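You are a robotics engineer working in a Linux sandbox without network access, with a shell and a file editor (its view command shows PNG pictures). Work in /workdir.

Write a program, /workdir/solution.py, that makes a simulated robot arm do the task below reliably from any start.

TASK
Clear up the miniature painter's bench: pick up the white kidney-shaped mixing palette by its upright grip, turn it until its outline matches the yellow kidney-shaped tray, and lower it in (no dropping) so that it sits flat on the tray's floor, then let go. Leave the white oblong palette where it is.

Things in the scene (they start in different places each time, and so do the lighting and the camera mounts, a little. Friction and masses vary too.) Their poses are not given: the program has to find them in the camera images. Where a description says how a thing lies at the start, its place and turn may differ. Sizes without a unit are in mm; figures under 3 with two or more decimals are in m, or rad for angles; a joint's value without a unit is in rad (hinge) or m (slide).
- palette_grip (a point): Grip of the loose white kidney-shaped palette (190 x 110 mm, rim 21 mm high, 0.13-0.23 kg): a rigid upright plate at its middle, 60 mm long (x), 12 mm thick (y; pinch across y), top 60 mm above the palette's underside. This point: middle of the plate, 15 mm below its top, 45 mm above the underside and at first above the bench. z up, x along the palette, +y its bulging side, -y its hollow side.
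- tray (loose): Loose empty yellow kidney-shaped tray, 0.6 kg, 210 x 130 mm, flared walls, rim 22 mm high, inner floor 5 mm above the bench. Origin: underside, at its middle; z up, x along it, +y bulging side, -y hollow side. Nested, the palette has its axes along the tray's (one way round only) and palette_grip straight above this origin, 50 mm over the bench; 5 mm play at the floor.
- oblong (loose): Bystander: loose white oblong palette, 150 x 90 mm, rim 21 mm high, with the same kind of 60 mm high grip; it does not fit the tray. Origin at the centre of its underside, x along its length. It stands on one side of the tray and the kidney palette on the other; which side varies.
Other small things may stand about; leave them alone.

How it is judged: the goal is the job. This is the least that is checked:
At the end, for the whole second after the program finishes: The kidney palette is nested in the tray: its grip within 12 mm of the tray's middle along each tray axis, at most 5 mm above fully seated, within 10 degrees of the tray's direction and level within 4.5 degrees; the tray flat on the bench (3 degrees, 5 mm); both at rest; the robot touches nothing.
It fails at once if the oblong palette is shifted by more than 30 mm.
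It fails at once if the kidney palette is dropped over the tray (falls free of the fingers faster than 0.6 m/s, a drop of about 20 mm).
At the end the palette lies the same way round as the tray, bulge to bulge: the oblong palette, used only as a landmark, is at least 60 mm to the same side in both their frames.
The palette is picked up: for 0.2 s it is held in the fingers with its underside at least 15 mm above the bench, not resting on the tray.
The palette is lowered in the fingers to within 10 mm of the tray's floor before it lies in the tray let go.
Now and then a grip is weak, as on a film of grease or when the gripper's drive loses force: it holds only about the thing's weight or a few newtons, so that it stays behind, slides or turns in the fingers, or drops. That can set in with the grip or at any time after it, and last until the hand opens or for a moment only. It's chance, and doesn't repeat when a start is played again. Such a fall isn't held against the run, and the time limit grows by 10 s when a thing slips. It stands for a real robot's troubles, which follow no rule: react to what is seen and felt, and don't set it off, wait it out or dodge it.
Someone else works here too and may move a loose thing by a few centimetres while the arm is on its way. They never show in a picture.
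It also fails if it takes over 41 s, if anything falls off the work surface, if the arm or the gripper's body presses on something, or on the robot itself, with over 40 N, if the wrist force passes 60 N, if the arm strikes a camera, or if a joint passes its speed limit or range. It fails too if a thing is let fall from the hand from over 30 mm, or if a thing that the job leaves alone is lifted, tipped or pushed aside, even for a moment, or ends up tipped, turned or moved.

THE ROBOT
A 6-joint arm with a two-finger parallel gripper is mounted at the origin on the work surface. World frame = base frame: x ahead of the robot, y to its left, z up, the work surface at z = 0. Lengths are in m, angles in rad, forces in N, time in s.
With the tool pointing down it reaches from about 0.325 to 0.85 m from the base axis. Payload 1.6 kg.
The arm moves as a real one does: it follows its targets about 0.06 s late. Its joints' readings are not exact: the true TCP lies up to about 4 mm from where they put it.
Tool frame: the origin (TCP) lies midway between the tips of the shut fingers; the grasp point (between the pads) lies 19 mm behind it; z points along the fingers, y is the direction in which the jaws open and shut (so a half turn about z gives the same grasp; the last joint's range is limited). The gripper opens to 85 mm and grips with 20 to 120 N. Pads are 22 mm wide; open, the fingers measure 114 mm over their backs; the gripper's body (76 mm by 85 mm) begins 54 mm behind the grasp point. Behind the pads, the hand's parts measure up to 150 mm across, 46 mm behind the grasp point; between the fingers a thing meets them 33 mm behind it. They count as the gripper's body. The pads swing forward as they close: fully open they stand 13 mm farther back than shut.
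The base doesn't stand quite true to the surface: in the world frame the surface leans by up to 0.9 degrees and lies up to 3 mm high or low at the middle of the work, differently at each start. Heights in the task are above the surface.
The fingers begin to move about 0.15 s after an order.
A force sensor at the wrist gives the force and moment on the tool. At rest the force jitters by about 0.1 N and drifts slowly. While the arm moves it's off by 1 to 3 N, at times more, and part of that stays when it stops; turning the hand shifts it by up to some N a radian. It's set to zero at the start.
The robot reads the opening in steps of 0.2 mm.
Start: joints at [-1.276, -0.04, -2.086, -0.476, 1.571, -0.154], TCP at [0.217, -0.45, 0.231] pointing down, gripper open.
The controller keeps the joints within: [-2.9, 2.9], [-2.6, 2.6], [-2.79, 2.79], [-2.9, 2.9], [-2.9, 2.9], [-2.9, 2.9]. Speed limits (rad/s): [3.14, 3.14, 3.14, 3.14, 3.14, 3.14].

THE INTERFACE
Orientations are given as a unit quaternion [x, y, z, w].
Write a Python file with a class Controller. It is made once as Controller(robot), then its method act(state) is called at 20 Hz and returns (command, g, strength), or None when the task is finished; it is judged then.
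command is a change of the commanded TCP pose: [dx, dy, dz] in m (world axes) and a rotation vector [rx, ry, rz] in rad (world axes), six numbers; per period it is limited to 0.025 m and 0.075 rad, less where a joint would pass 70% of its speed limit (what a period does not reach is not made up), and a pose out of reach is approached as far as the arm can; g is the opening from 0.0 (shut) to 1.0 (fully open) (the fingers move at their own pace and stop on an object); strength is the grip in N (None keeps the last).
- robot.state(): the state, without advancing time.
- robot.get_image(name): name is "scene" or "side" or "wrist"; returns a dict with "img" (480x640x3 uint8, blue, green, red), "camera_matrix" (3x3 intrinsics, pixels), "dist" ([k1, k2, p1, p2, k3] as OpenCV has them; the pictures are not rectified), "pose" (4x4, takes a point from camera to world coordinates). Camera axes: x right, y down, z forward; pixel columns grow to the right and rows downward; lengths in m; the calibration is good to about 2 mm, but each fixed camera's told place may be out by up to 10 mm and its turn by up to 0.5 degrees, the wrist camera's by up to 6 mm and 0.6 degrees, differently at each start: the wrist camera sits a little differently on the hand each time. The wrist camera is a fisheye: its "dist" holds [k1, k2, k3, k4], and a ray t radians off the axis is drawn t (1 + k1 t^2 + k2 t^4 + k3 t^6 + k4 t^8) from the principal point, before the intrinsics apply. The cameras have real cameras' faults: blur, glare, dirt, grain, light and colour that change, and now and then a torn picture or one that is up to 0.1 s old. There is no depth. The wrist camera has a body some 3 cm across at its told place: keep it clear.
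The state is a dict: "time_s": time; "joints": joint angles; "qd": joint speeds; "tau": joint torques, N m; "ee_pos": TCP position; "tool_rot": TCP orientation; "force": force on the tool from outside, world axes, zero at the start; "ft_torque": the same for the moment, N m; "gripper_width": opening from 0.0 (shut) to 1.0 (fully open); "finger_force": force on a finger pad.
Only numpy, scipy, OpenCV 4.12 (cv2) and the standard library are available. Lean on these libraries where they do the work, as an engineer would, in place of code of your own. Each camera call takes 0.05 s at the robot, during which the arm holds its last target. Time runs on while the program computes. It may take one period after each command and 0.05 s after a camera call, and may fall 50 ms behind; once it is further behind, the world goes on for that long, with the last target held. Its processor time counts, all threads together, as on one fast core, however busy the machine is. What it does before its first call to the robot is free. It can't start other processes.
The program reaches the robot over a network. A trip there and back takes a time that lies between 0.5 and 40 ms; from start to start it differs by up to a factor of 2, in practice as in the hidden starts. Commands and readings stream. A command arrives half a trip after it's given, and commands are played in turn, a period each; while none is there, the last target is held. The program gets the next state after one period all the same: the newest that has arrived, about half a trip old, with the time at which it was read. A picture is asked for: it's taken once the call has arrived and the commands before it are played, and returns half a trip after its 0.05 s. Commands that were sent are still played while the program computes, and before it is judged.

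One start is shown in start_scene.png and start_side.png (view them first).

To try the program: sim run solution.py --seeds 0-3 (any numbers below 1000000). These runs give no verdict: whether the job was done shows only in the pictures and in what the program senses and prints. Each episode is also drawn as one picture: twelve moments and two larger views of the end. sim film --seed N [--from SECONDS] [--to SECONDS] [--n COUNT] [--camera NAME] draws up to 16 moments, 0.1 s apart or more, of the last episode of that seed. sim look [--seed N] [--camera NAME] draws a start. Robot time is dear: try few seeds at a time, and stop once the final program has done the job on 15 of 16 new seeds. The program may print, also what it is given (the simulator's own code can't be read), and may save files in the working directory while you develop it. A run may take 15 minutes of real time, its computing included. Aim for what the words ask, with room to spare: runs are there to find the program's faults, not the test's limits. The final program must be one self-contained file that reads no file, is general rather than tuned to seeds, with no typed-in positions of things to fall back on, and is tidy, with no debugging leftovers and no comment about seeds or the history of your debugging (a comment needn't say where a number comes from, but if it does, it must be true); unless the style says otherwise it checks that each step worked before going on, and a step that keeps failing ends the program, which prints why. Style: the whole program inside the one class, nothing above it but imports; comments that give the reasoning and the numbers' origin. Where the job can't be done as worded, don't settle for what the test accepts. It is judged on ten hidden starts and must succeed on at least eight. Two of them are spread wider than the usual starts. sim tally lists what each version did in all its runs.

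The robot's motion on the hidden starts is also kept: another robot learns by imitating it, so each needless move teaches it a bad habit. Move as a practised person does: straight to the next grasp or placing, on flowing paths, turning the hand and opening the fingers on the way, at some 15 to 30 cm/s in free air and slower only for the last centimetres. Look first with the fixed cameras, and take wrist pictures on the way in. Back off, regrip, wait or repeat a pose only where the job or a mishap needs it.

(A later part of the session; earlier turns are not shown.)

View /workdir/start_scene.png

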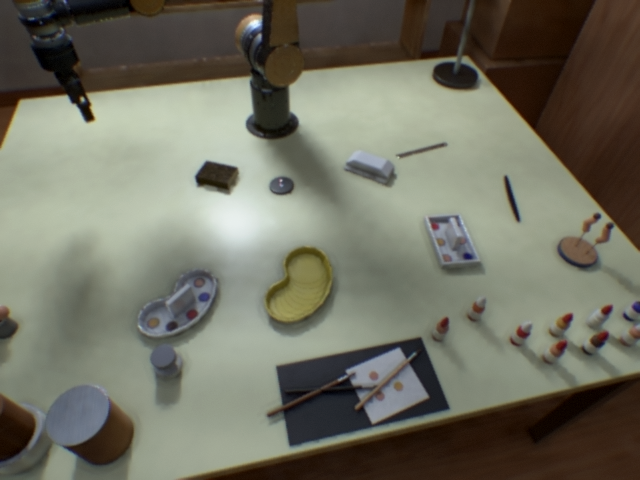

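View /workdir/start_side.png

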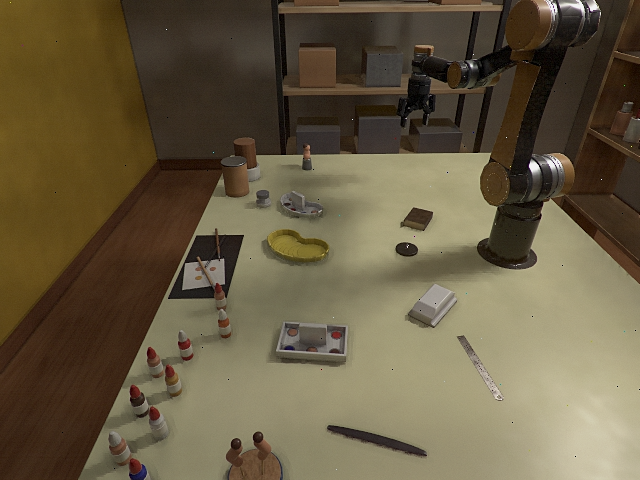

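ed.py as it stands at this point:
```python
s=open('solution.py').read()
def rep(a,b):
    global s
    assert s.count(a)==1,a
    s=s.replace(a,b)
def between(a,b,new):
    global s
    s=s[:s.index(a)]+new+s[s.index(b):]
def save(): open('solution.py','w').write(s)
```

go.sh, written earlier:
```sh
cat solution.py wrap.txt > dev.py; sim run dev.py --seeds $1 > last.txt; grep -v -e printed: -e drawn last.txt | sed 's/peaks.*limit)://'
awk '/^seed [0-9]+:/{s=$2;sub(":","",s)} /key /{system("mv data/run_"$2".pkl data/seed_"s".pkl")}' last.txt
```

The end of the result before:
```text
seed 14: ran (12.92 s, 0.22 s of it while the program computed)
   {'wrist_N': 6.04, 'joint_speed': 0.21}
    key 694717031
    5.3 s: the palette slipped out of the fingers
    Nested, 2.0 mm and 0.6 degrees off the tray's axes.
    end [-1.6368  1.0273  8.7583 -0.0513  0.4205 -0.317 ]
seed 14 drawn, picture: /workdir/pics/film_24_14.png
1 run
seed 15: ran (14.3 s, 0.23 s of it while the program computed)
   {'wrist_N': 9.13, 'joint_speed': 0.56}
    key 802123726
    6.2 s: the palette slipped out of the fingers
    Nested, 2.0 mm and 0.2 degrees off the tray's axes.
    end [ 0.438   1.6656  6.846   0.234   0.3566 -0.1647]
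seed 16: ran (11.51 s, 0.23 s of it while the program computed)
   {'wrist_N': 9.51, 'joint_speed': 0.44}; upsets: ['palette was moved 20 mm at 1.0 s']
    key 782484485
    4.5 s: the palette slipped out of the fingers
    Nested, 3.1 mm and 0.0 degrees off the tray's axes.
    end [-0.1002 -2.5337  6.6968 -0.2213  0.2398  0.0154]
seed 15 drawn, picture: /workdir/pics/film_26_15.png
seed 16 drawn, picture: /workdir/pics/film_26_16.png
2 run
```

```bash
cd /workdir; sed -n '1,65p' solution.py; echo ...; sed -n '/# ---- moving/,$p' solution.py; awk 'length>120' solution.py; wc -l solution.py
```

```text
from contextlib import suppress

import cv2
import numpy as np
from scipy.ndimage import gaussian_filter1d
from scipy.spatial.transform import Rotation


class Controller:
    """Nests the kidney palette in the kidney tray.

    The fixed cameras find both by their outline. The wrist camera refines each on the way in and
    shows how the palette hangs in the fingers; as it measures palette and tray alike, its own
    errors cancel in the placing. The job is a generator that yields one command per period.
    A "pose" is a 4x4 matrix; "coords" are [x, y, z, tilt about x, tilt about y, yaw].
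    """

    class Mishap(Exception):
        """A step did not work; the text says why."""

    DT = 0.05
    LAG = 0.1  # s by which the readings trail the commands: the arm's 0.06 s and the network
    # The x >= 0 half of the palette's rim in mm, traced in rectified wrist pictures.
    HALF_RIM = [(0, 53.1), (31, 49.1), (58.9, 37), (83.5, 17.8), (93, 3.2), (96.2, -16.1),
                (90.3, -37.1), (72, -53.9), (50.8, -58.7), (33.4, -54.7), (11.1, -39.5), (0, -37.3)]
    # How far rim and foot lie outside that outline (from the same pictures), and the rim's height.
    WALLS = {"palette": (0.0, -0.010, 0.021), "tray": (0.0086, -0.006, 0.022)}
    FLOOR = 0.005       # the tray's floor above the bench
    GRASP = 0.028       # TCP above the palette's underside: 32 mm of pad on the grip, tips over the rim
    ABOVE_GRIP = 0.075  # TCP height at which the tips clear the 60 mm grip
    ABOVE_RIM = 0.034   # height of the palette's underside at which it clears the tray's 22 mm rim
    CARRY = 0.085       # and at which it clears the paint bottles, about 70 mm high in the pictures
    OPENING = 0.5       # 42 mm: 15 mm to spare on either side of the 12 mm grip
    STRENGTH = 40.0     # N, ample for a palette of at most 2.3 N
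    SPEED = 0.27        # m/s in free air
    WRIST_RANGE = 2.85  # rad, just inside the last joint's 2.9
    LEVER = 0.2         # m of travel that count as 1 rad, so that SPEED is 1.35 of the 1.5 rad/s allowed

    def __init__(self, robot):
        cv2.setNumThreads(1)
        self.robot = robot
        self.models = {thing: self.make_model(*walls) for thing, walls in self.WALLS.items()}
        self.state = robot.state()
        self.target = self.coords(self.hand())
        self.velocity = np.zeros(6)
        self.opening = 1.0
        self.mount = np.zeros(3)  # the wrist camera's true place less its told one, in camera axes
        self.hand_in_camera = None
        self.palette = None       # where the palette last lay
        self.tray = None
        self.held = None          # the palette's pose in the hand frame while it is gripped
        self.job = self.run()

    def act(self, state):
        self.state = state
        # What the robot cuts from a command is not made up. That shows when the arm moves slowly: it
        # then differs from the target by far more than its lag and its sag of a millimetre or two.
        shortfall = self.goal_for(self.hand(), self.target[5]) - self.target + self.LAG * self.velocity
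        if self.extent(self.velocity) < 0.05 and self.extent(shortfall) > 0.012:
            self.target = self.target + shortfall * [1, 1, 0, 1, 1, 1]
        command = next(self.job, None)
        return None if command is None else (command, self.opening, self.STRENGTH)

    # ---- geometry ----

...
    # ---- moving ----

    def goal_for(self, pose, yaw):
        """A hand pose as coords, with its yaw counted on from the planned one rather than wrapped."""
        goal = self.coords(pose)
        goal[5] = yaw + self.wrap(goal[5] - yaw)
        return goal

    def extent(self, change):
        """The size of a change of coords, height aside: the larger of its travel and its turn."""
        return max(np.linalg.norm(change[:2]), self.LEVER * np.linalg.norm(change[3:]))

    def step(self, goal, height=None, climb=SPEED, speed=SPEED):
        """One period's command toward a goal. Travel and turn end together; height is steered apart."""
        error = goal - self.target
        rise = error[2] if height is None else height - self.target[2]
        error[2] = 0
        # Where the straight line would pass too near the base, head along the tangent to a circle round it.
        radius, travel = np.linalg.norm(self.target[:2]), np.linalg.norm(error[:2])
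        inner = min(0.37, radius, np.linalg.norm(goal[:2]))
        outward = self.target[:2] / radius
        around = outward[::-1] * [-1, 1]
        tangent = np.sqrt(radius ** 2 - inner ** 2)
        if travel > tangent + 0.02 and -error[:2] @ outward > travel * tangent / radius:
            error[:2] = travel / radius * (inner * np.sign(error[:2] @ around) * around - tangent * outward)

        def pace(distance, limit):
            """Speed per distance left: braking at 0.6 m/s^2, eased out over the last 0.07 s."""
            return min(limit, np.sqrt(0.042 ** 2 + 1.2 * distance) - 0.042) / max(distance, 1e-9)

        change = error * pace(self.extent(error), speed) - self.velocity
        most = 1.0 * self.DT  # 1 m/s^2
        change *= most / max(most, self.extent(change))
        change[2] = np.clip(rise * pace(abs(rise), climb) - self.velocity[2], -most, most)
        self.velocity += change
        before = self.pose(*self.target)
        self.target = self.target + self.velocity * self.DT
        turn = Rotation.from_matrix(self.pose(*self.target)[:3, :3] @ before[:3, :3].T)
        return np.r_[self.velocity[:3] * self.DT, turn.as_rotvec()]

    def halt(self):
        """Stops at once. A descent faster than 2 cm/s takes back its lead, or it would press on hard."""
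        back = self.LAG * max(0.0, -self.velocity[2] - 0.02)
        self.velocity[:] = 0
        self.target[2] += back
        return np.array([0, 0, back, 0, 0, 0])

    def last_joint(self, position, yaw):
        """The last joint's angle for a downward hand: it follows the first joint and opposes the yaw."""
        def bearing(p):  # the arm's plane passes 78 mm beside the base axis (from joint readings)
            return np.arctan2(p[1], p[0]) - np.arcsin(0.078 / np.hypot(p[0], p[1]))
        now = self.goal_for(self.hand(), self.target[5])
        return self.state["joints"][5] + bearing(position) - bearing(now) - (yaw - now[5])

    def yaws_for(self, thing, first, spacing):
        """Pairs of a hand yaw over a thing, spaced from the first, and how far it winds the last joint."""
        first = self.target[5] + self.wrap(first - self.target[5])
        return [(yaw, abs(self.last_joint(thing[:3, 3], yaw))) for yaw in first + spacing * np.arange(-2, 3)]

    def pick_yaw(self, limit):
        """Of the two ways to grip, the one with the least turning that keeps the last joint within a limit."""
        palette, tray = self.coords(self.palette)[5], self.coords(self.tray)[5]
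        plans = [(wound > limit, wound_later > limit, abs(pick - self.target[5]) + abs(place - pick), pick)
                 for pick, wound in self.yaws_for(self.palette, palette, np.pi)
                 for place, wound_later in self.yaws_for(self.tray, pick + tray - palette, 2 * np.pi)]
        return min(plans)[-1]

    def place_yaw(self):
        """The nearest hand yaw that matches the held palette to the tray, or None if the joint can't."""
        options = self.yaws_for(self.tray, self.over_tray(0, 0)[5], 2 * np.pi)
        return min((yaw for yaw, wound in options if wound <= self.WRIST_RANGE),
                   key=lambda yaw: abs(yaw - self.target[5]), default=None)

    def over_grip(self, height, yaw):
        """The hand's coords at a height on the lying palette's axis, whichever way round is nearer yaw."""
        flip = np.pi * round((yaw - self.coords(self.palette)[5]) / np.pi)
        return self.goal_for(self.palette @ self.pose(z=height, yaw=flip), yaw)

    def over_tray(self, height, yaw):
        """The hand's coords that put the held palette's underside at a height over the tray's origin."""
        return self.goal_for(self.tray @ self.pose(z=height) @ np.linalg.inv(self.held), yaw)

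    def swing(self, start, goal):
        """One period of the palette's arc: up from the start, across, and down to a goal at ABOVE_RIM."""
        self.check_grip()
        if np.linalg.norm(self.state["force"]) > 25 and self.extent(self.target - start) > 0.005:
            raise self.Mishap("the palette bumped into something")
        # A hop within the tray's own outline has no clutter to clear.
        arch = np.clip((self.extent(goal - start) - 0.04) / 0.04, 0, 1) * min(1, self.extent(goal - self.target) / 0.05)
        dip = 0.09 * np.linalg.norm((goal - self.target)[3:5])  # of a tilted palette's lower end
        height = goal[2] + dip + (self.CARRY - self.ABOVE_RIM) * arch
        # Travel sets in as the underside passes the height of the tray's rim, and builds up with the climb.
        lowest = goal[2] + dip - 0.008
        share = np.clip((self.target[2] - lowest) / (0.8 * (height - lowest)), 0, 1)
        return self.step(goal, height, speed=self.SPEED * share)

    def gripping(self):
        return 0.008 < 0.085 * self.state["gripper_width"] < 0.015  # the grip is 12 mm thick

    def firm(self):
        return self.gripping() and self.state["finger_force"] > self.STRENGTH / 2

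    def released(self):
        return 0.085 * self.state["gripper_width"] > 0.021

    def empty(self):
        return 0.085 * self.state["gripper_width"] < 0.006

    def check_grip(self):
        if self.empty():
            raise self.Mishap("the palette slipped out of the fingers")

    def wait_until(self, done):
        """Stands still until the fingers have done their move, which takes them well under 0.7 s."""
        for _ in range(14):
            yield self.halt()
            if done():
                break

    # ---- the job ----

    def approach(self):
        """Arcs down to just above the grip, looking twice on the way. Returns the hand's yaw there."""
        yaw = self.pick_yaw(self.WRIST_RANGE - 0.1)  # the fixed cameras' yaws are a few degrees out
        self.opening = self.OPENING
        start = self.target[2]
        whole = max(self.extent(self.over_grip(self.ABOVE_GRIP, yaw) - self.target), 0.1)
        glanced, looks = whole < 0.15, 0
        while True:
            goal = self.over_grip(self.ABOVE_GRIP, yaw)
            left = self.extent(goal - self.target)
            yield self.step(goal, goal[2] + max(start - goal[2], 0.02) * min(1, left / whole) ** 0.5)
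            if not glanced and left < 0.08:
                glanced = True
                self.look_at_palette(leans=())
                yaw = self.pick_yaw(self.WRIST_RANGE)
            elif left < 0.004 and self.target[2] < goal[2] + 0.025:
                # The hand now moves along the line of sight, so a late picture does little harm.
                if self.look_at_palette():
                    yaw = self.pick_yaw(self.WRIST_RANGE)
                    if self.extent(self.over_grip(self.ABOVE_GRIP, yaw) - goal) < 0.015:
                        return yaw
                looks += 1
                if looks == 4:
                    raise self.Mishap("the palette isn't under the hand")

    def grasp(self, yaw):
        """Slides the open fingers down astride the grip and closes them."""
        rest = self.state["force"][2]  # 8 N more is well beyond the moving sensor's error
        top, bottom = self.over_grip(self.ABOVE_GRIP, yaw), self.over_grip(self.GRASP, yaw)
        while self.target[2] > bottom[2] + 0.003:
            if self.state["force"][2] - rest > 8:
                yield self.halt()
                raise self.Mishap("the fingers met something on the way down to the grip")
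            goal = bottom + (top - bottom) * np.clip((self.target[2] - 0.01 - bottom[2]) / (top[2] - bottom[2]), 0, 1)
            lined_up = self.extent(goal - self.target) < 0.008 or self.target[2] < top[2] - 0.005
            yield self.step(goal, bottom[2] if lined_up else top[2], climb=0.11)
        self.opening = 0.0
        for _ in range(3):  # the fingers' delay covers the last millimetres
            yield self.step(bottom)
        # While they close there is time for the fixed cameras.
        self.refind_tray(self.palette)
        yield from self.wait_until(self.firm)
        if self.gripping() and not self.firm():  # on the grip, but too weak to lift with: take hold anew
            self.opening = self.OPENING
            yield from self.wait_until(self.released)
            self.opening = 0.0
            yield from self.wait_until(self.firm)
        if not self.firm():
            raise self.Mishap("the fingers didn't close firmly on the grip")
        # The pads centre the grip and square it up.
        x, _, z, _, _, turn = self.coords(np.linalg.inv(self.hand()) @ self.palette)
        self.held = self.pose(x, 0, z, yaw=np.pi * round(turn / np.pi))

    def carry(self, yaw):
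        """Swings the palette to just above the tray's rim, looking on the way and on arrival."""
        start = self.target.copy()
        glanced, looks = self.extent(self.over_tray(self.ABOVE_RIM, yaw) - start) < 0.15, 0
        while True:
            goal = self.over_tray(self.ABOVE_RIM, yaw)
            if abs(self.last_joint(goal, goal[5])) > 2.92:  # 0.02 rad short still fits the tray's play
                raise self.Mishap("the tray is now turned beyond the last joint's range")
            yield self.swing(start, goal)
            if not glanced and np.linalg.norm((goal - self.target)[:2]) < 0.16 and self.target[2] > goal[2] + 0.03:
                glanced = True  # from here the tray shows beside the palette
                view = self.take("wrist")
                self.look_at_held(view)
                self.glance_at_tray(view)
            elif self.extent(goal - self.target) < 0.002 and abs(self.target[2] - goal[2]) < 0.008:
                view = self.take("wrist")
                self.look_at_held(view)
                seen = self.look_at_tray(view)
                looks += 1
                # If the wrist camera can't make the tray out, the fixed ones will do for its flared mouth.
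                if looks == 3 or seen and self.extent(self.over_tray(self.ABOVE_RIM, yaw) - goal) < 0.014:
                    return
                start = self.target.copy()

    def touch_down(self, goal):
        """Lowers the palette until the wrist feels it bear, at most 12 mm beyond the goal's height."""
        forces = []
        while True:
            self.check_grip()
            above = self.target[2] - goal[2]
            forces.append(self.state["force"][2])
            if forces[-1] - np.median(forces) > 4 or above < -0.012:  # 4 N: more than the sensor's 3 N error
                break
            # It must be lined up before the tray's walls close in; the last centimetre goes at 2 cm/s.
            lined_up = self.extent(goal - self.target) < max(0.003, 0.5 * above)
            yield self.step(goal, goal[2] - 0.015, climb=np.clip(5 * (above - 0.005), 0.02, 0.08) if lined_up else 0.01)
        yield self.halt()

    def place(self, yaw):
        """Seats the palette in the tray, lifting it to try again if it catches."""
        for _ in range(3):
            yield from self.carry(yaw)
            yield from self.touch_down(self.over_tray(self.FLOOR, yaw))
            view = self.take("wrist")
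            self.look_at_held(view)
            self.look_at_tray(view)
            if self.nested(view["hand"] @ self.held):
                return
        raise self.Mishap("the palette won't seat in the tray")

    def put_back(self, goal):
        """Sets the held palette down again, with the hand at the goal."""
        start, above = self.target.copy(), goal + [0, 0, self.ABOVE_RIM, 0, 0, 0]
        while self.extent(above - self.target) > 0.002 or self.target[2] > above[2] + 0.008:
            yield self.swing(start, above)
        yield from self.touch_down(goal)

    def let_go(self, height):
        """Opens the fingers and, once they are off the grip, draws them up to a height."""
        self.opening = self.OPENING
        if self.held is not None:
            self.palette, self.held = self.hand() @ self.held, None
        goal = self.target + self.velocity * self.extent(self.velocity) / 1.2  # where it can brake to
        goal[2] = self.target[2]
        for _ in range(20):
            if self.released() or self.empty():
                break
            yield self.step(goal)
        axis = self.pose(*goal)[:3, 2]
        goal[:3] += axis * max(0, height - goal[2]) / axis[2]
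        while abs(goal[2] - self.target[2]) > 0.001 or self.extent(goal - self.target) > 0.001:
            yield self.step(goal)

    def check_result(self):
        """Looks whether the palette has stayed seated; a second picture rules out a faulty first."""
        for _ in range(2):
            view = self.take("wrist")
            pose, _, quality = self.fit_lying(view, self.palette)
            self.cover_palette(view, pose)
            tray, seen, _ = self.fit(view, "tray", self.tray, [0.01, 0.01, 0.004, 0.001, 0.001, 0.02])
            if seen > 0.25:
                self.tray = tray
            if quality > 0.4 and self.nested(pose):
                x, y, _, _, _, yaw = self.coords(np.linalg.inv(self.tray) @ pose)
                print(f"Nested, {1000 * np.hypot(x, y):.1f} mm and {np.degrees(abs(yaw)):.1f} degrees off the tray's axes.")
                return
        raise self.Mishap("the palette doesn't lie nested after letting go")

    def find_again(self):
        """Finds the palette after a mishap. It may have fallen, and may lean on the tray's rim."""
        if self.palette is not None:
            x, y, _, _, _, yaw = self.coords(self.palette)
            self.palette = self.pose(x, y, self.tray[2, 3] + 0.008, yaw=yaw)
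            if self.look_at_palette(0.12, np.pi, ((0, 0), (0.25, 0), (-0.25, 0), (0, 0.15), (0, -0.15))):
                return
        self.survey()

    def run(self):
        self.calibrate_wrist()
        for _ in range(5):
            try:
                self.find_again()
                yaw = yield from self.approach()
                if np.linalg.norm(self.palette[:2, 3] - self.tray[:2, 3]) > 0.2:
                    self.tray[2, 3] = self.palette[2, 3]  # clear of the tray, the palette shows the bench's height
                yield from self.grasp(yaw)
                picked_at = self.target.copy()
                yaw = self.place_yaw()
                if yaw is not None:
                    yield from self.place(yaw)
                    yield from self.let_go(0.095)
                    self.check_result()
                    return
                # A half turn from the middle of the last joint's range is out of reach either way. Turned
                # 0.7 rad from that middle and set down, the palette can be gripped the other way round.
                joint = self.state["joints"][5]
                picked_at[5] += joint - np.copysign(0.7, joint)
                yield from self.put_back(picked_at)
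                yield from self.let_go(0.095)
            except self.Mishap as mishap:
                print(f"{self.state['time_s']:.1f} s: {mishap}")
                if self.held is not None and self.gripping():
                    with suppress(self.Mishap):
                        yield from self.put_back(picked_at)
                yield from self.let_go(0.13)  # high enough to see the whole palette past the fingers
        print("Giving up: five tries did not get the palette into the tray.")
            pose, seen, quality = self.fit(view, thing, pose, [0.01, 0.01, 1e-4, 1e-3, 1e-3, 0.1], (0.004, 0.003, 0.003))
                print(f"Nested, {1000 * np.hypot(x, y):.1f} mm and {np.degrees(abs(yaw)):.1f} degrees off the tray's axes.")
718 solution.py
```

```bash
cd /workdir; python3 - <<'E'
from ed import *
rep('''            pose, seen, quality = self.fit(view, thing, pose, [0.01, 0.01, 1e-4, 1e-3, 1e-3, 0.1], (0.004, 0.003, 0.003))
''','''            on_bench = [0.01, 0.01, 1e-4, 1e-3, 1e-3, 0.1]
            pose, seen, quality = self.fit(view, thing, pose, on_bench, (0.004, 0.003, 0.003))
''')
rep('''print(f"Nested, {1000 * np.hypot(x, y):.1f} mm and {np.degrees(abs(yaw)):.1f} degrees off the tray's axes.")''','''print(f"Nested: {1000 * np.hypot(x, y):.1f} mm off centre, turned {np.degrees(abs(yaw)):.1f} degrees.")''')
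rep('''    def find_again(self):
        """Finds the palette after a mishap. It may have fallen, and may lean on the tray's rim."""
''','''    def locate(self):
        """Finds the things. After a mishap the palette is first sought below the hand, maybe aslant on the tray."""
''')
rep("self.find_again()","self.locate()")
rep("    def run(self):\n",'    def run(self):\n        """The whole job; after a mishap it frees the hand and starts again from where things now lie."""\n')
rep("# A hop within the tray's own outline has no clutter to clear.","# A short hop over the tray has no clutter to clear.")
save()
E
awk 'length>120' solution.py; sim run solution.py --seeds 100-107 | sed 's/peaks.*limit)://' | grep -v printed:
```

```text
seed 100: ran (10.48 s, 0.24 s of it while the program computed)
   {'wrist_N': 6.1, 'joint_speed': 0.28}
    Nested: 2.9 mm off centre, turned 0.3 degrees.
seed 101: ran (9.76 s, 0.23 s of it while the program computed)
   {'wrist_N': 8.66, 'joint_speed': 0.25}
    Nested: 2.2 mm off centre, turned 0.4 degrees.
seed 102: ran (9.72 s, 0.23 s of it while the program computed)
   {'wrist_N': 10.92, 'joint_speed': 0.55}; upsets: ['palette was moved 26 mm at 1.2 s']
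    Nested: 2.9 mm off centre, turned 0.2 degrees.
seed 103: ran (9.94 s, 0.25 s of it while the program computed)
   {'wrist_N': 7.46, 'joint_speed': 0.34}; upsets: ['palette was moved 18 mm at 2.3 s']
    Nested: 1.8 mm off centre, turned 0.1 degrees.
seed 104: ran (11.57 s, 0.22 s of it while the program computed)
   {'wrist_N': 6.96, 'joint_speed': 0.51}
    Nested: 0.9 mm off centre, turned 0.5 degrees.
seed 105: ran (9.18 s, 0.17 s of it while the program computed)
   {'wrist_N': 11.53, 'joint_speed': 0.56}; upsets: ['palette was moved 29 mm at 1.2 s']
    Nested: 5.5 mm off centre, turned 2.7 degrees.
seed 106: ran (10.01 s, 0.17 s of it while the program computed)
   {'wrist_N': 11.06, 'joint_speed': 0.43}
    Nested: 1.3 mm off centre, turned 0.0 degrees.
seed 107: ran (8.64 s, 0.23 s of it while the program computed)
   {'wrist_N': 11.08, 'joint_speed': 0.17}
    Nested: 1.9 mm off centre, turned 0.2 degrees.
seed 100 drawn, picture: /workdir/pics/film_34_100.png
seed 101 drawn, picture: /workdir/pics/film_34_101.png
seed 102 drawn, picture: /workdir/pics/film_34_102.png
seed 103 drawn, picture: /workdir/pics/film_34_103.png
seed 104 drawn, picture: /workdir/pics/film_34_104.png
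seed 105 drawn, picture: /workdir/pics/film_34_105.png
seed 106 drawn, picture: /workdir/pics/film_34_106.png
seed 107 drawn, picture: /workdir/pics/film_34_107.png
8 run
```

```bash
cd /workdir; bash go.sh 105; python3 show.py fia 105 | cut -c1-90; python3 show.py s 105 5.3 7.4
```

View /workdir/m.png

View /workdir/pics/film_34_105.png

```text
seed 105: ran (9.21 s, 0.2 s of it while the program computed)
   {'wrist_N': 10.92, 'joint_speed': 0.56}; upsets: ['palette was moved 29 mm at 1.2 s']
    key 484442229
    Nested: 5.5 mm off centre, turned 2.7 degrees.
    end [-4.6541  2.9384  7.5514 -0.1985  0.2417  2.1245]
1 run
seed 105
pic scene 0 0.0
pic side 1 0.0
 fit 0 palette [ 0.4373 -0.294  -0.      0.0001 -0.0001  0.8023] 0.69 0.69 [-0.0033  0.001
 fit 1 palette [ 0.4498 -0.301  -0.      0.     -0.      0.7716] 0.58 0.58 [-0.0019 -0.005
 fit 0 tray [0.5694 0.0788 0.     0.0001 0.0001 0.9015] 0.99 0.99 [ 0.0036  0.0064  0.    
 fit 1 tray [ 0.5765  0.0755 -0.     -0.      0.0001  0.9197] 1.00 1.00 [ 0.0013 -0.0009 -
pic wrist 2 1.2583
 fit 2 palette [ 0.4783 -0.2729  0.0085 -0.     -0.      0.8048] 0.51 0.88 [-0.0041  0.000
pic wrist 3 2.0083
 fit 3 palette [ 0.4795 -0.2722  0.0052 -0.0097 -0.0351  0.8   ] 0.62 0.91 [ 0.0056 -0.000
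 fit 3 palette [ 0.4789 -0.272   0.0048 -0.     -0.      0.8028] 0.62 0.91 [-0.0003  0.000
pic scene 4 2.9167
pic side 5 2.9167
 fit 4 tray [0.5694 0.0788 0.     0.0001 0.0001 0.902 ] 0.99 0.99 [ 0.0025  0.0065  0.    
 fit 5 tray [ 0.5765  0.0756 -0.      0.      0.0001  0.9188] 0.99 0.99 [-0.0041 -0.0001 -
pic wrist 6 4.325
 fit 6 palette [ 0.5314 -0.0825  0.0924 -0.0063  0.0063  0.856 ] 0.33 0.60 [ 0.0002 -0.001
 fit 6 palette [ 0.5316 -0.0824  0.0927  0.0058 -0.0041  0.8568] 0.33 0.60 [ 0.0004 -0.001
 fit 6 palette [ 0.5282 -0.0783  0.0725  0.2346 -0.2001  0.8658] 0.23 0.39 [ 0.0016  0.003
 fit 6 palette [ 0.5316 -0.0825  0.0923 -0.0005  0.0018  0.8579] 0.31 0.57 [ 0.0179 -0.001
 fit 6 palette [ 0.5314 -0.0824  0.0923 -0.0067  0.0066  0.8562] 0.33 0.60 [ 0.0093 -0.001
 fit 6 palette [ 0.5316 -0.0823  0.0928  0.0049 -0.0035  0.8572] 0.33 0.60 [-0.0084 -0.001
 fit 6 palette [ 0.54   -0.0681  0.0909  0.1947 -0.1656  0.8573] 0.10 0.20 [-0.0026  0.001
 fit 6 tray [0.5579 0.0658 0.0048 0.     0.     1.2071] 0.00 0.00 [ 0. -0.  0.  0.  0. -0.
pic wrist 7 5.275
 fit 7 palette [ 0.5729  0.0766  0.0491 -0.0038  0.006   0.9054] 0.41 0.74 [-0.0002 -0.000
 fit 7 palette [ 0.573   0.0766  0.0492 -0.0011  0.0039  0.9051] 0.40 0.73 [-0.0001 -0.000
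 fit 7 tray [ 0.5783  0.0787  0.0049 -0.     -0.      0.9113] 0.00 0.00 [ 0.004  -0.0037  
pic scene 8 5.275
pic side 9 5.275
 fit 8 tray [ 0.5705  0.0782 -0.      0.     -0.      0.9035] 0.55 0.99 [-0.0001  0.0056 -
 fit 9 tray [ 0.5769  0.0754  0.     -0.      0.      0.9335] 0.55 0.93 [-0.0097 -0.0062  
 fit 7 tray [ 0.5783  0.0788  0.0049 -0.     -0.      0.9114] 0.00 0.00 [ 0.0041 -0.0037  
 fit 7 tray [ 0.5714  0.0762  0.005  -0.     -0.      0.9091] 0.05 0.13 [ 0.0164 -0.0042  
pic wrist 10 5.4833
 fit 10 palette [ 0.5745  0.0764  0.0461 -0.0047  0.0029  0.9005] 0.41 0.74 [ 0.     -0.00
 fit 10 palette [ 0.5746  0.0764  0.0464  0.0027 -0.0029  0.9001] 0.41 0.74 [ 0.0002 -0.00
 fit 10 tray [ 0.5793  0.0792  0.0049 -0.     -0.      0.9116] 0.00 0.00 [ 0.005  -0.0041 
pic scene 11 5.4833
pic side 12 5.4833
 fit 11 tray [ 0.5704  0.0778 -0.      0.     -0.      0.903 ] 0.53 0.96 [ 0.0003  0.006  
 fit 12 tray [ 0.5769  0.076   0.     -0.      0.      0.9388] 0.56 0.96 [-0.0087 -0.0047 
 fit 10 tray [ 0.579   0.0792  0.0049 -0.     -0.      0.9114] 0.00 0.00 [ 0.0048 -0.004  
 fit 10 tray [ 0.5703  0.0761  0.0049 -0.     -0.      0.9098] 0.04 0.11 [ 0.0156 -0.0034 
pic wrist 13 5.6917
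 fit 13 palette [ 0.5749  0.0764  0.0444 -0.0051  0.0021  0.9019] 0.42 0.77 [ 0.0001 -0.  
 fit 13 palette [ 0.5749  0.0764  0.0444 -0.0058  0.0027  0.9018] 0.41 0.76 [ 0.     -0.  
 fit 13 tray [ 0.5732  0.0772  0.0048  0.     -0.      0.9126] 0.05 0.44 [-0.0004 -0.0006 
pic scene 14 5.6917
pic side 15 5.6917
 fit 14 tray [ 0.5704  0.0781 -0.      0.     -0.      0.9043] 0.53 0.96 [ 0.0005  0.0062 
 fit 15 tray [ 0.577   0.0754  0.     -0.      0.      0.9399] 0.54 0.93 [-0.0092 -0.005  
 fit 13 tray [ 0.5732  0.0772  0.0048  0.     -0.      0.9125] 0.05 0.41 [-0.0004 -0.0006 
 fit 13 tray [ 0.5711  0.0763  0.0049 -0.     -0.      0.9105] 0.04 0.10 [ 0.0145 -0.0016 
pic wrist 16 6.95
 fit 16 palette [ 0.5748  0.0769  0.0107 -0.0055 -0.0001  0.9145] 0.50 0.91 [-0.0001  0.00
 fit 16 palette [ 0.5744  0.0765  0.0096 -0.0353  0.0232  0.915 ] 0.53 0.97 [-0.0006  0.00
 fit 16 tray [0.58   0.0789 0.0034 0.     0.     0.8781] 0.52 0.94 [ 0.0052 -0.0049 -0.001
pic wrist 17 7.8583
 fit 17 palette [ 0.575   0.0765  0.0095 -0.028  -0.022   0.9259] 0.58 0.97 [-0.0001 -0.00
 fit 17 palette [ 0.5748  0.0767  0.0098 -0.0001  0.      0.9247] 0.58 0.97 [ 0.0001  0.00
 fit 17 tray [ 0.58    0.0786  0.0032  0.     -0.      0.8772] 0.62 0.98 [-0.0002 -0.0002 
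seed 105
pic wrist 10 5.4833
pic scene 11 5.4833
pic side 12 5.4833
5.48 [572.8  77.5  76.6] z* 70.6 yaw -2.22 F [ 0.4 -0.5 -0.8] [ 0.01 -0.    0.03] w 11.2 ff 43.2 0.0
pic wrist 13 5.6917
pic scene 14 5.6917
pic side 15 5.6917
5.69 [573.2  77.5  74.9] z* 66.7 yaw -2.22 F [ 0.3 -0.2 -1.5] [0.02 0.   0.02] w 11.2 ff 43.2 0.0
5.90 [573.4  77.5  73.1] z* 62.7 yaw -2.22 F [ 0.8 -0.4 -0.4] [ 0.01 -0.    0.02] w 11.2 ff 43.2 0.0
5.95 [573.4  77.6  70.2] z* 58.7 yaw -2.22 F [ 0.5 -0.4 -1.7] [ 0.03 -0.01  0.03] w 11.2 ff 43.2 0.0
6.00 [572.8  77.6  65.8] z* 55.4 yaw -2.22 F [ 0.  -1.1 -2.6] [0.03 0.   0.03] w 11.2 ff 43.2 0.0
6.05 [572.4  77.6  61.5] z* 52.9 yaw -2.22 F [ 0.2  0.1 -2.1] [0.02 0.03 0.01] w 11.2 ff 43.2 0.0
6.10 [572.1  77.6  57.9] z* 51.0 yaw -2.22 F [ 0.4 -0.3 -2.3] [0.02 0.03 0.04] w 11.2 ff 43.2 0.0
6.15 [572.1  77.6  55.2] z* 49.6 yaw -2.22 F [ 0.4 -0.3 -1.8] [0.01 0.02 0.03] w 11.2 ff 43.2 0.0
6.20 [572.2  77.6  53.4] z* 48.5 yaw -2.22 F [ 0.7 -0.1 -2.1] [ 0.05 -0.06  0.05] w 11.2 ff 43.2 0.0
6.25 [572.5  77.7  52.3] z* 47.5 yaw -2.22 F [ 1.7 -0.1 -1.2] [ 0.1  -0.18  0.06] w 11.2 ff 43.3 0.0
6.30 [572.8  77.7  51.4] z* 46.5 yaw -2.22 F [ 1.9  0.3 -1.4] [ 0.12 -0.24  0.07] w 11.2 ff 43.3 0.0
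6.35 [572.8  77.8  50.6] z* 45.5 yaw -2.22 F [ 2.   0.1 -1.2] [ 0.14 -0.21  0.07] w 11.2 ff 43.3 0.0
6.40 [572.8  77.8  49.5] z* 44.5 yaw -2.22 F [ 1.9  0.4 -1.3] [ 0.15 -0.22  0.06] w 11.2 ff 43.3 0.0
6.45 [572.7  77.8  48.5] z* 43.5 yaw -2.22 F [ 1.6  0.4 -1. ] [ 0.16 -0.19  0.07] w 11.2 ff 43.3 0.0
6.50 [572.6  77.8  47.4] z* 42.5 yaw -2.22 F [ 1.6  0.  -1.2] [ 0.15 -0.19  0.07] w 11.2 ff 43.3 0.0
6.55 [572.5  77.8  46.3] z* 41.5 yaw -2.22 F [ 1.5  0.3 -1.1] [ 0.15 -0.21  0.05] w 11.2 ff 43.3 0.0
6.60 [572.5  77.8  45.3] z* 40.5 yaw -2.22 F [ 1.7  0.2 -1.1] [ 0.17 -0.2   0.07] w 11.2 ff 43.3 0.0
6.65 [572.5  77.8  44.3] z* 39.5 yaw -2.22 F [ 1.4  0.1 -0.9] [ 0.17 -0.18  0.05] w 11.2 ff 43.3 0.0
6.70 [572.4  77.8  43.2] z* 38.5 yaw -2.22 F [ 1.9  0.1 -0.9] [ 0.17 -0.18  0.08] w 11.2 ff 43.3 0.0
6.75 [572.4  77.8  42.2] z* 37.5 yaw -2.22 F [ 2.1  0.5 -0.8] [ 0.13 -0.21  0.05] w 11.2 ff 43.3 0.0
6.80 [572.5  77.8  41.2] z* 36.5 yaw -2.22 F [ 2.5  0.4 -0.5] [ 0.08 -0.21  0.06] w 11.2 ff 43.3 0.0
6.85 [572.5  77.7  40.3] z* 35.5 yaw -2.22 F [ 2.   0.1 -0.8] [ 0.08 -0.25  0.04] w 11.2 ff 43.3 0.0
6.90 [572.9  77.7  39.7] z* 35.5 yaw -2.22 F [-0.6 -0.3  6.3] [0.2  0.21 0.03] w 11.2 ff 44.3 0.0
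pic wrist 16 6.95
6.95 [573.3  77.7  39.7] z* 35.5 yaw -2.22 F [-2.6 -0.4 11.8] [0.21 0.66 0.01] w 11.2 ff 45.2 0.5
7.06 [573.4  77.7  39.7] z* 35.5 yaw -2.22 F [-2.5 -0.3 10.3] [0.21 0.65 0.02] w 11.2 ff 45.0 0.5
7.11 [573.4  77.7  39.7] z* 35.5 yaw -2.22 F [-2.5 -0.3 10.3] [0.22 0.65 0.02] w 11.2 ff 45.0 0.5
7.16 [573.4  77.7  39.7] z* 35.5 yaw -2.22 F [-2.4 -0.3 10.3] [0.22 0.64 0.02] w 11.2 ff 45.0 0.5
7.21 [572.9  77.6  38.9] z* 35.5 yaw -2.22 F [-0.  -0.6 -0.4] [ 0.02 -0.    0.03] w 17.2 ff 0.0 0.5
7.26 [572.7  77.6  38.6] z* 38.0 yaw -2.22 F [ 0.1 -0.6 -0.1] [ 0.03 -0.01  0.02] w 24.5 ff 0.0 0.5
7.31 [572.3  77.6  38.2] z* 43.0 yaw -2.22 F [ 0.8 -0.4 -0.2] [ 0.02 -0.03  0.03] w 31.9 ff 0.0 0.5
7.36 [571.3  77.4  39.1] z* 50.5 yaw -2.22 F [ 0.5 -0.7 -1.4] [0.03 0.02 0.03] w 39.3 ff 0.0 0.5
```

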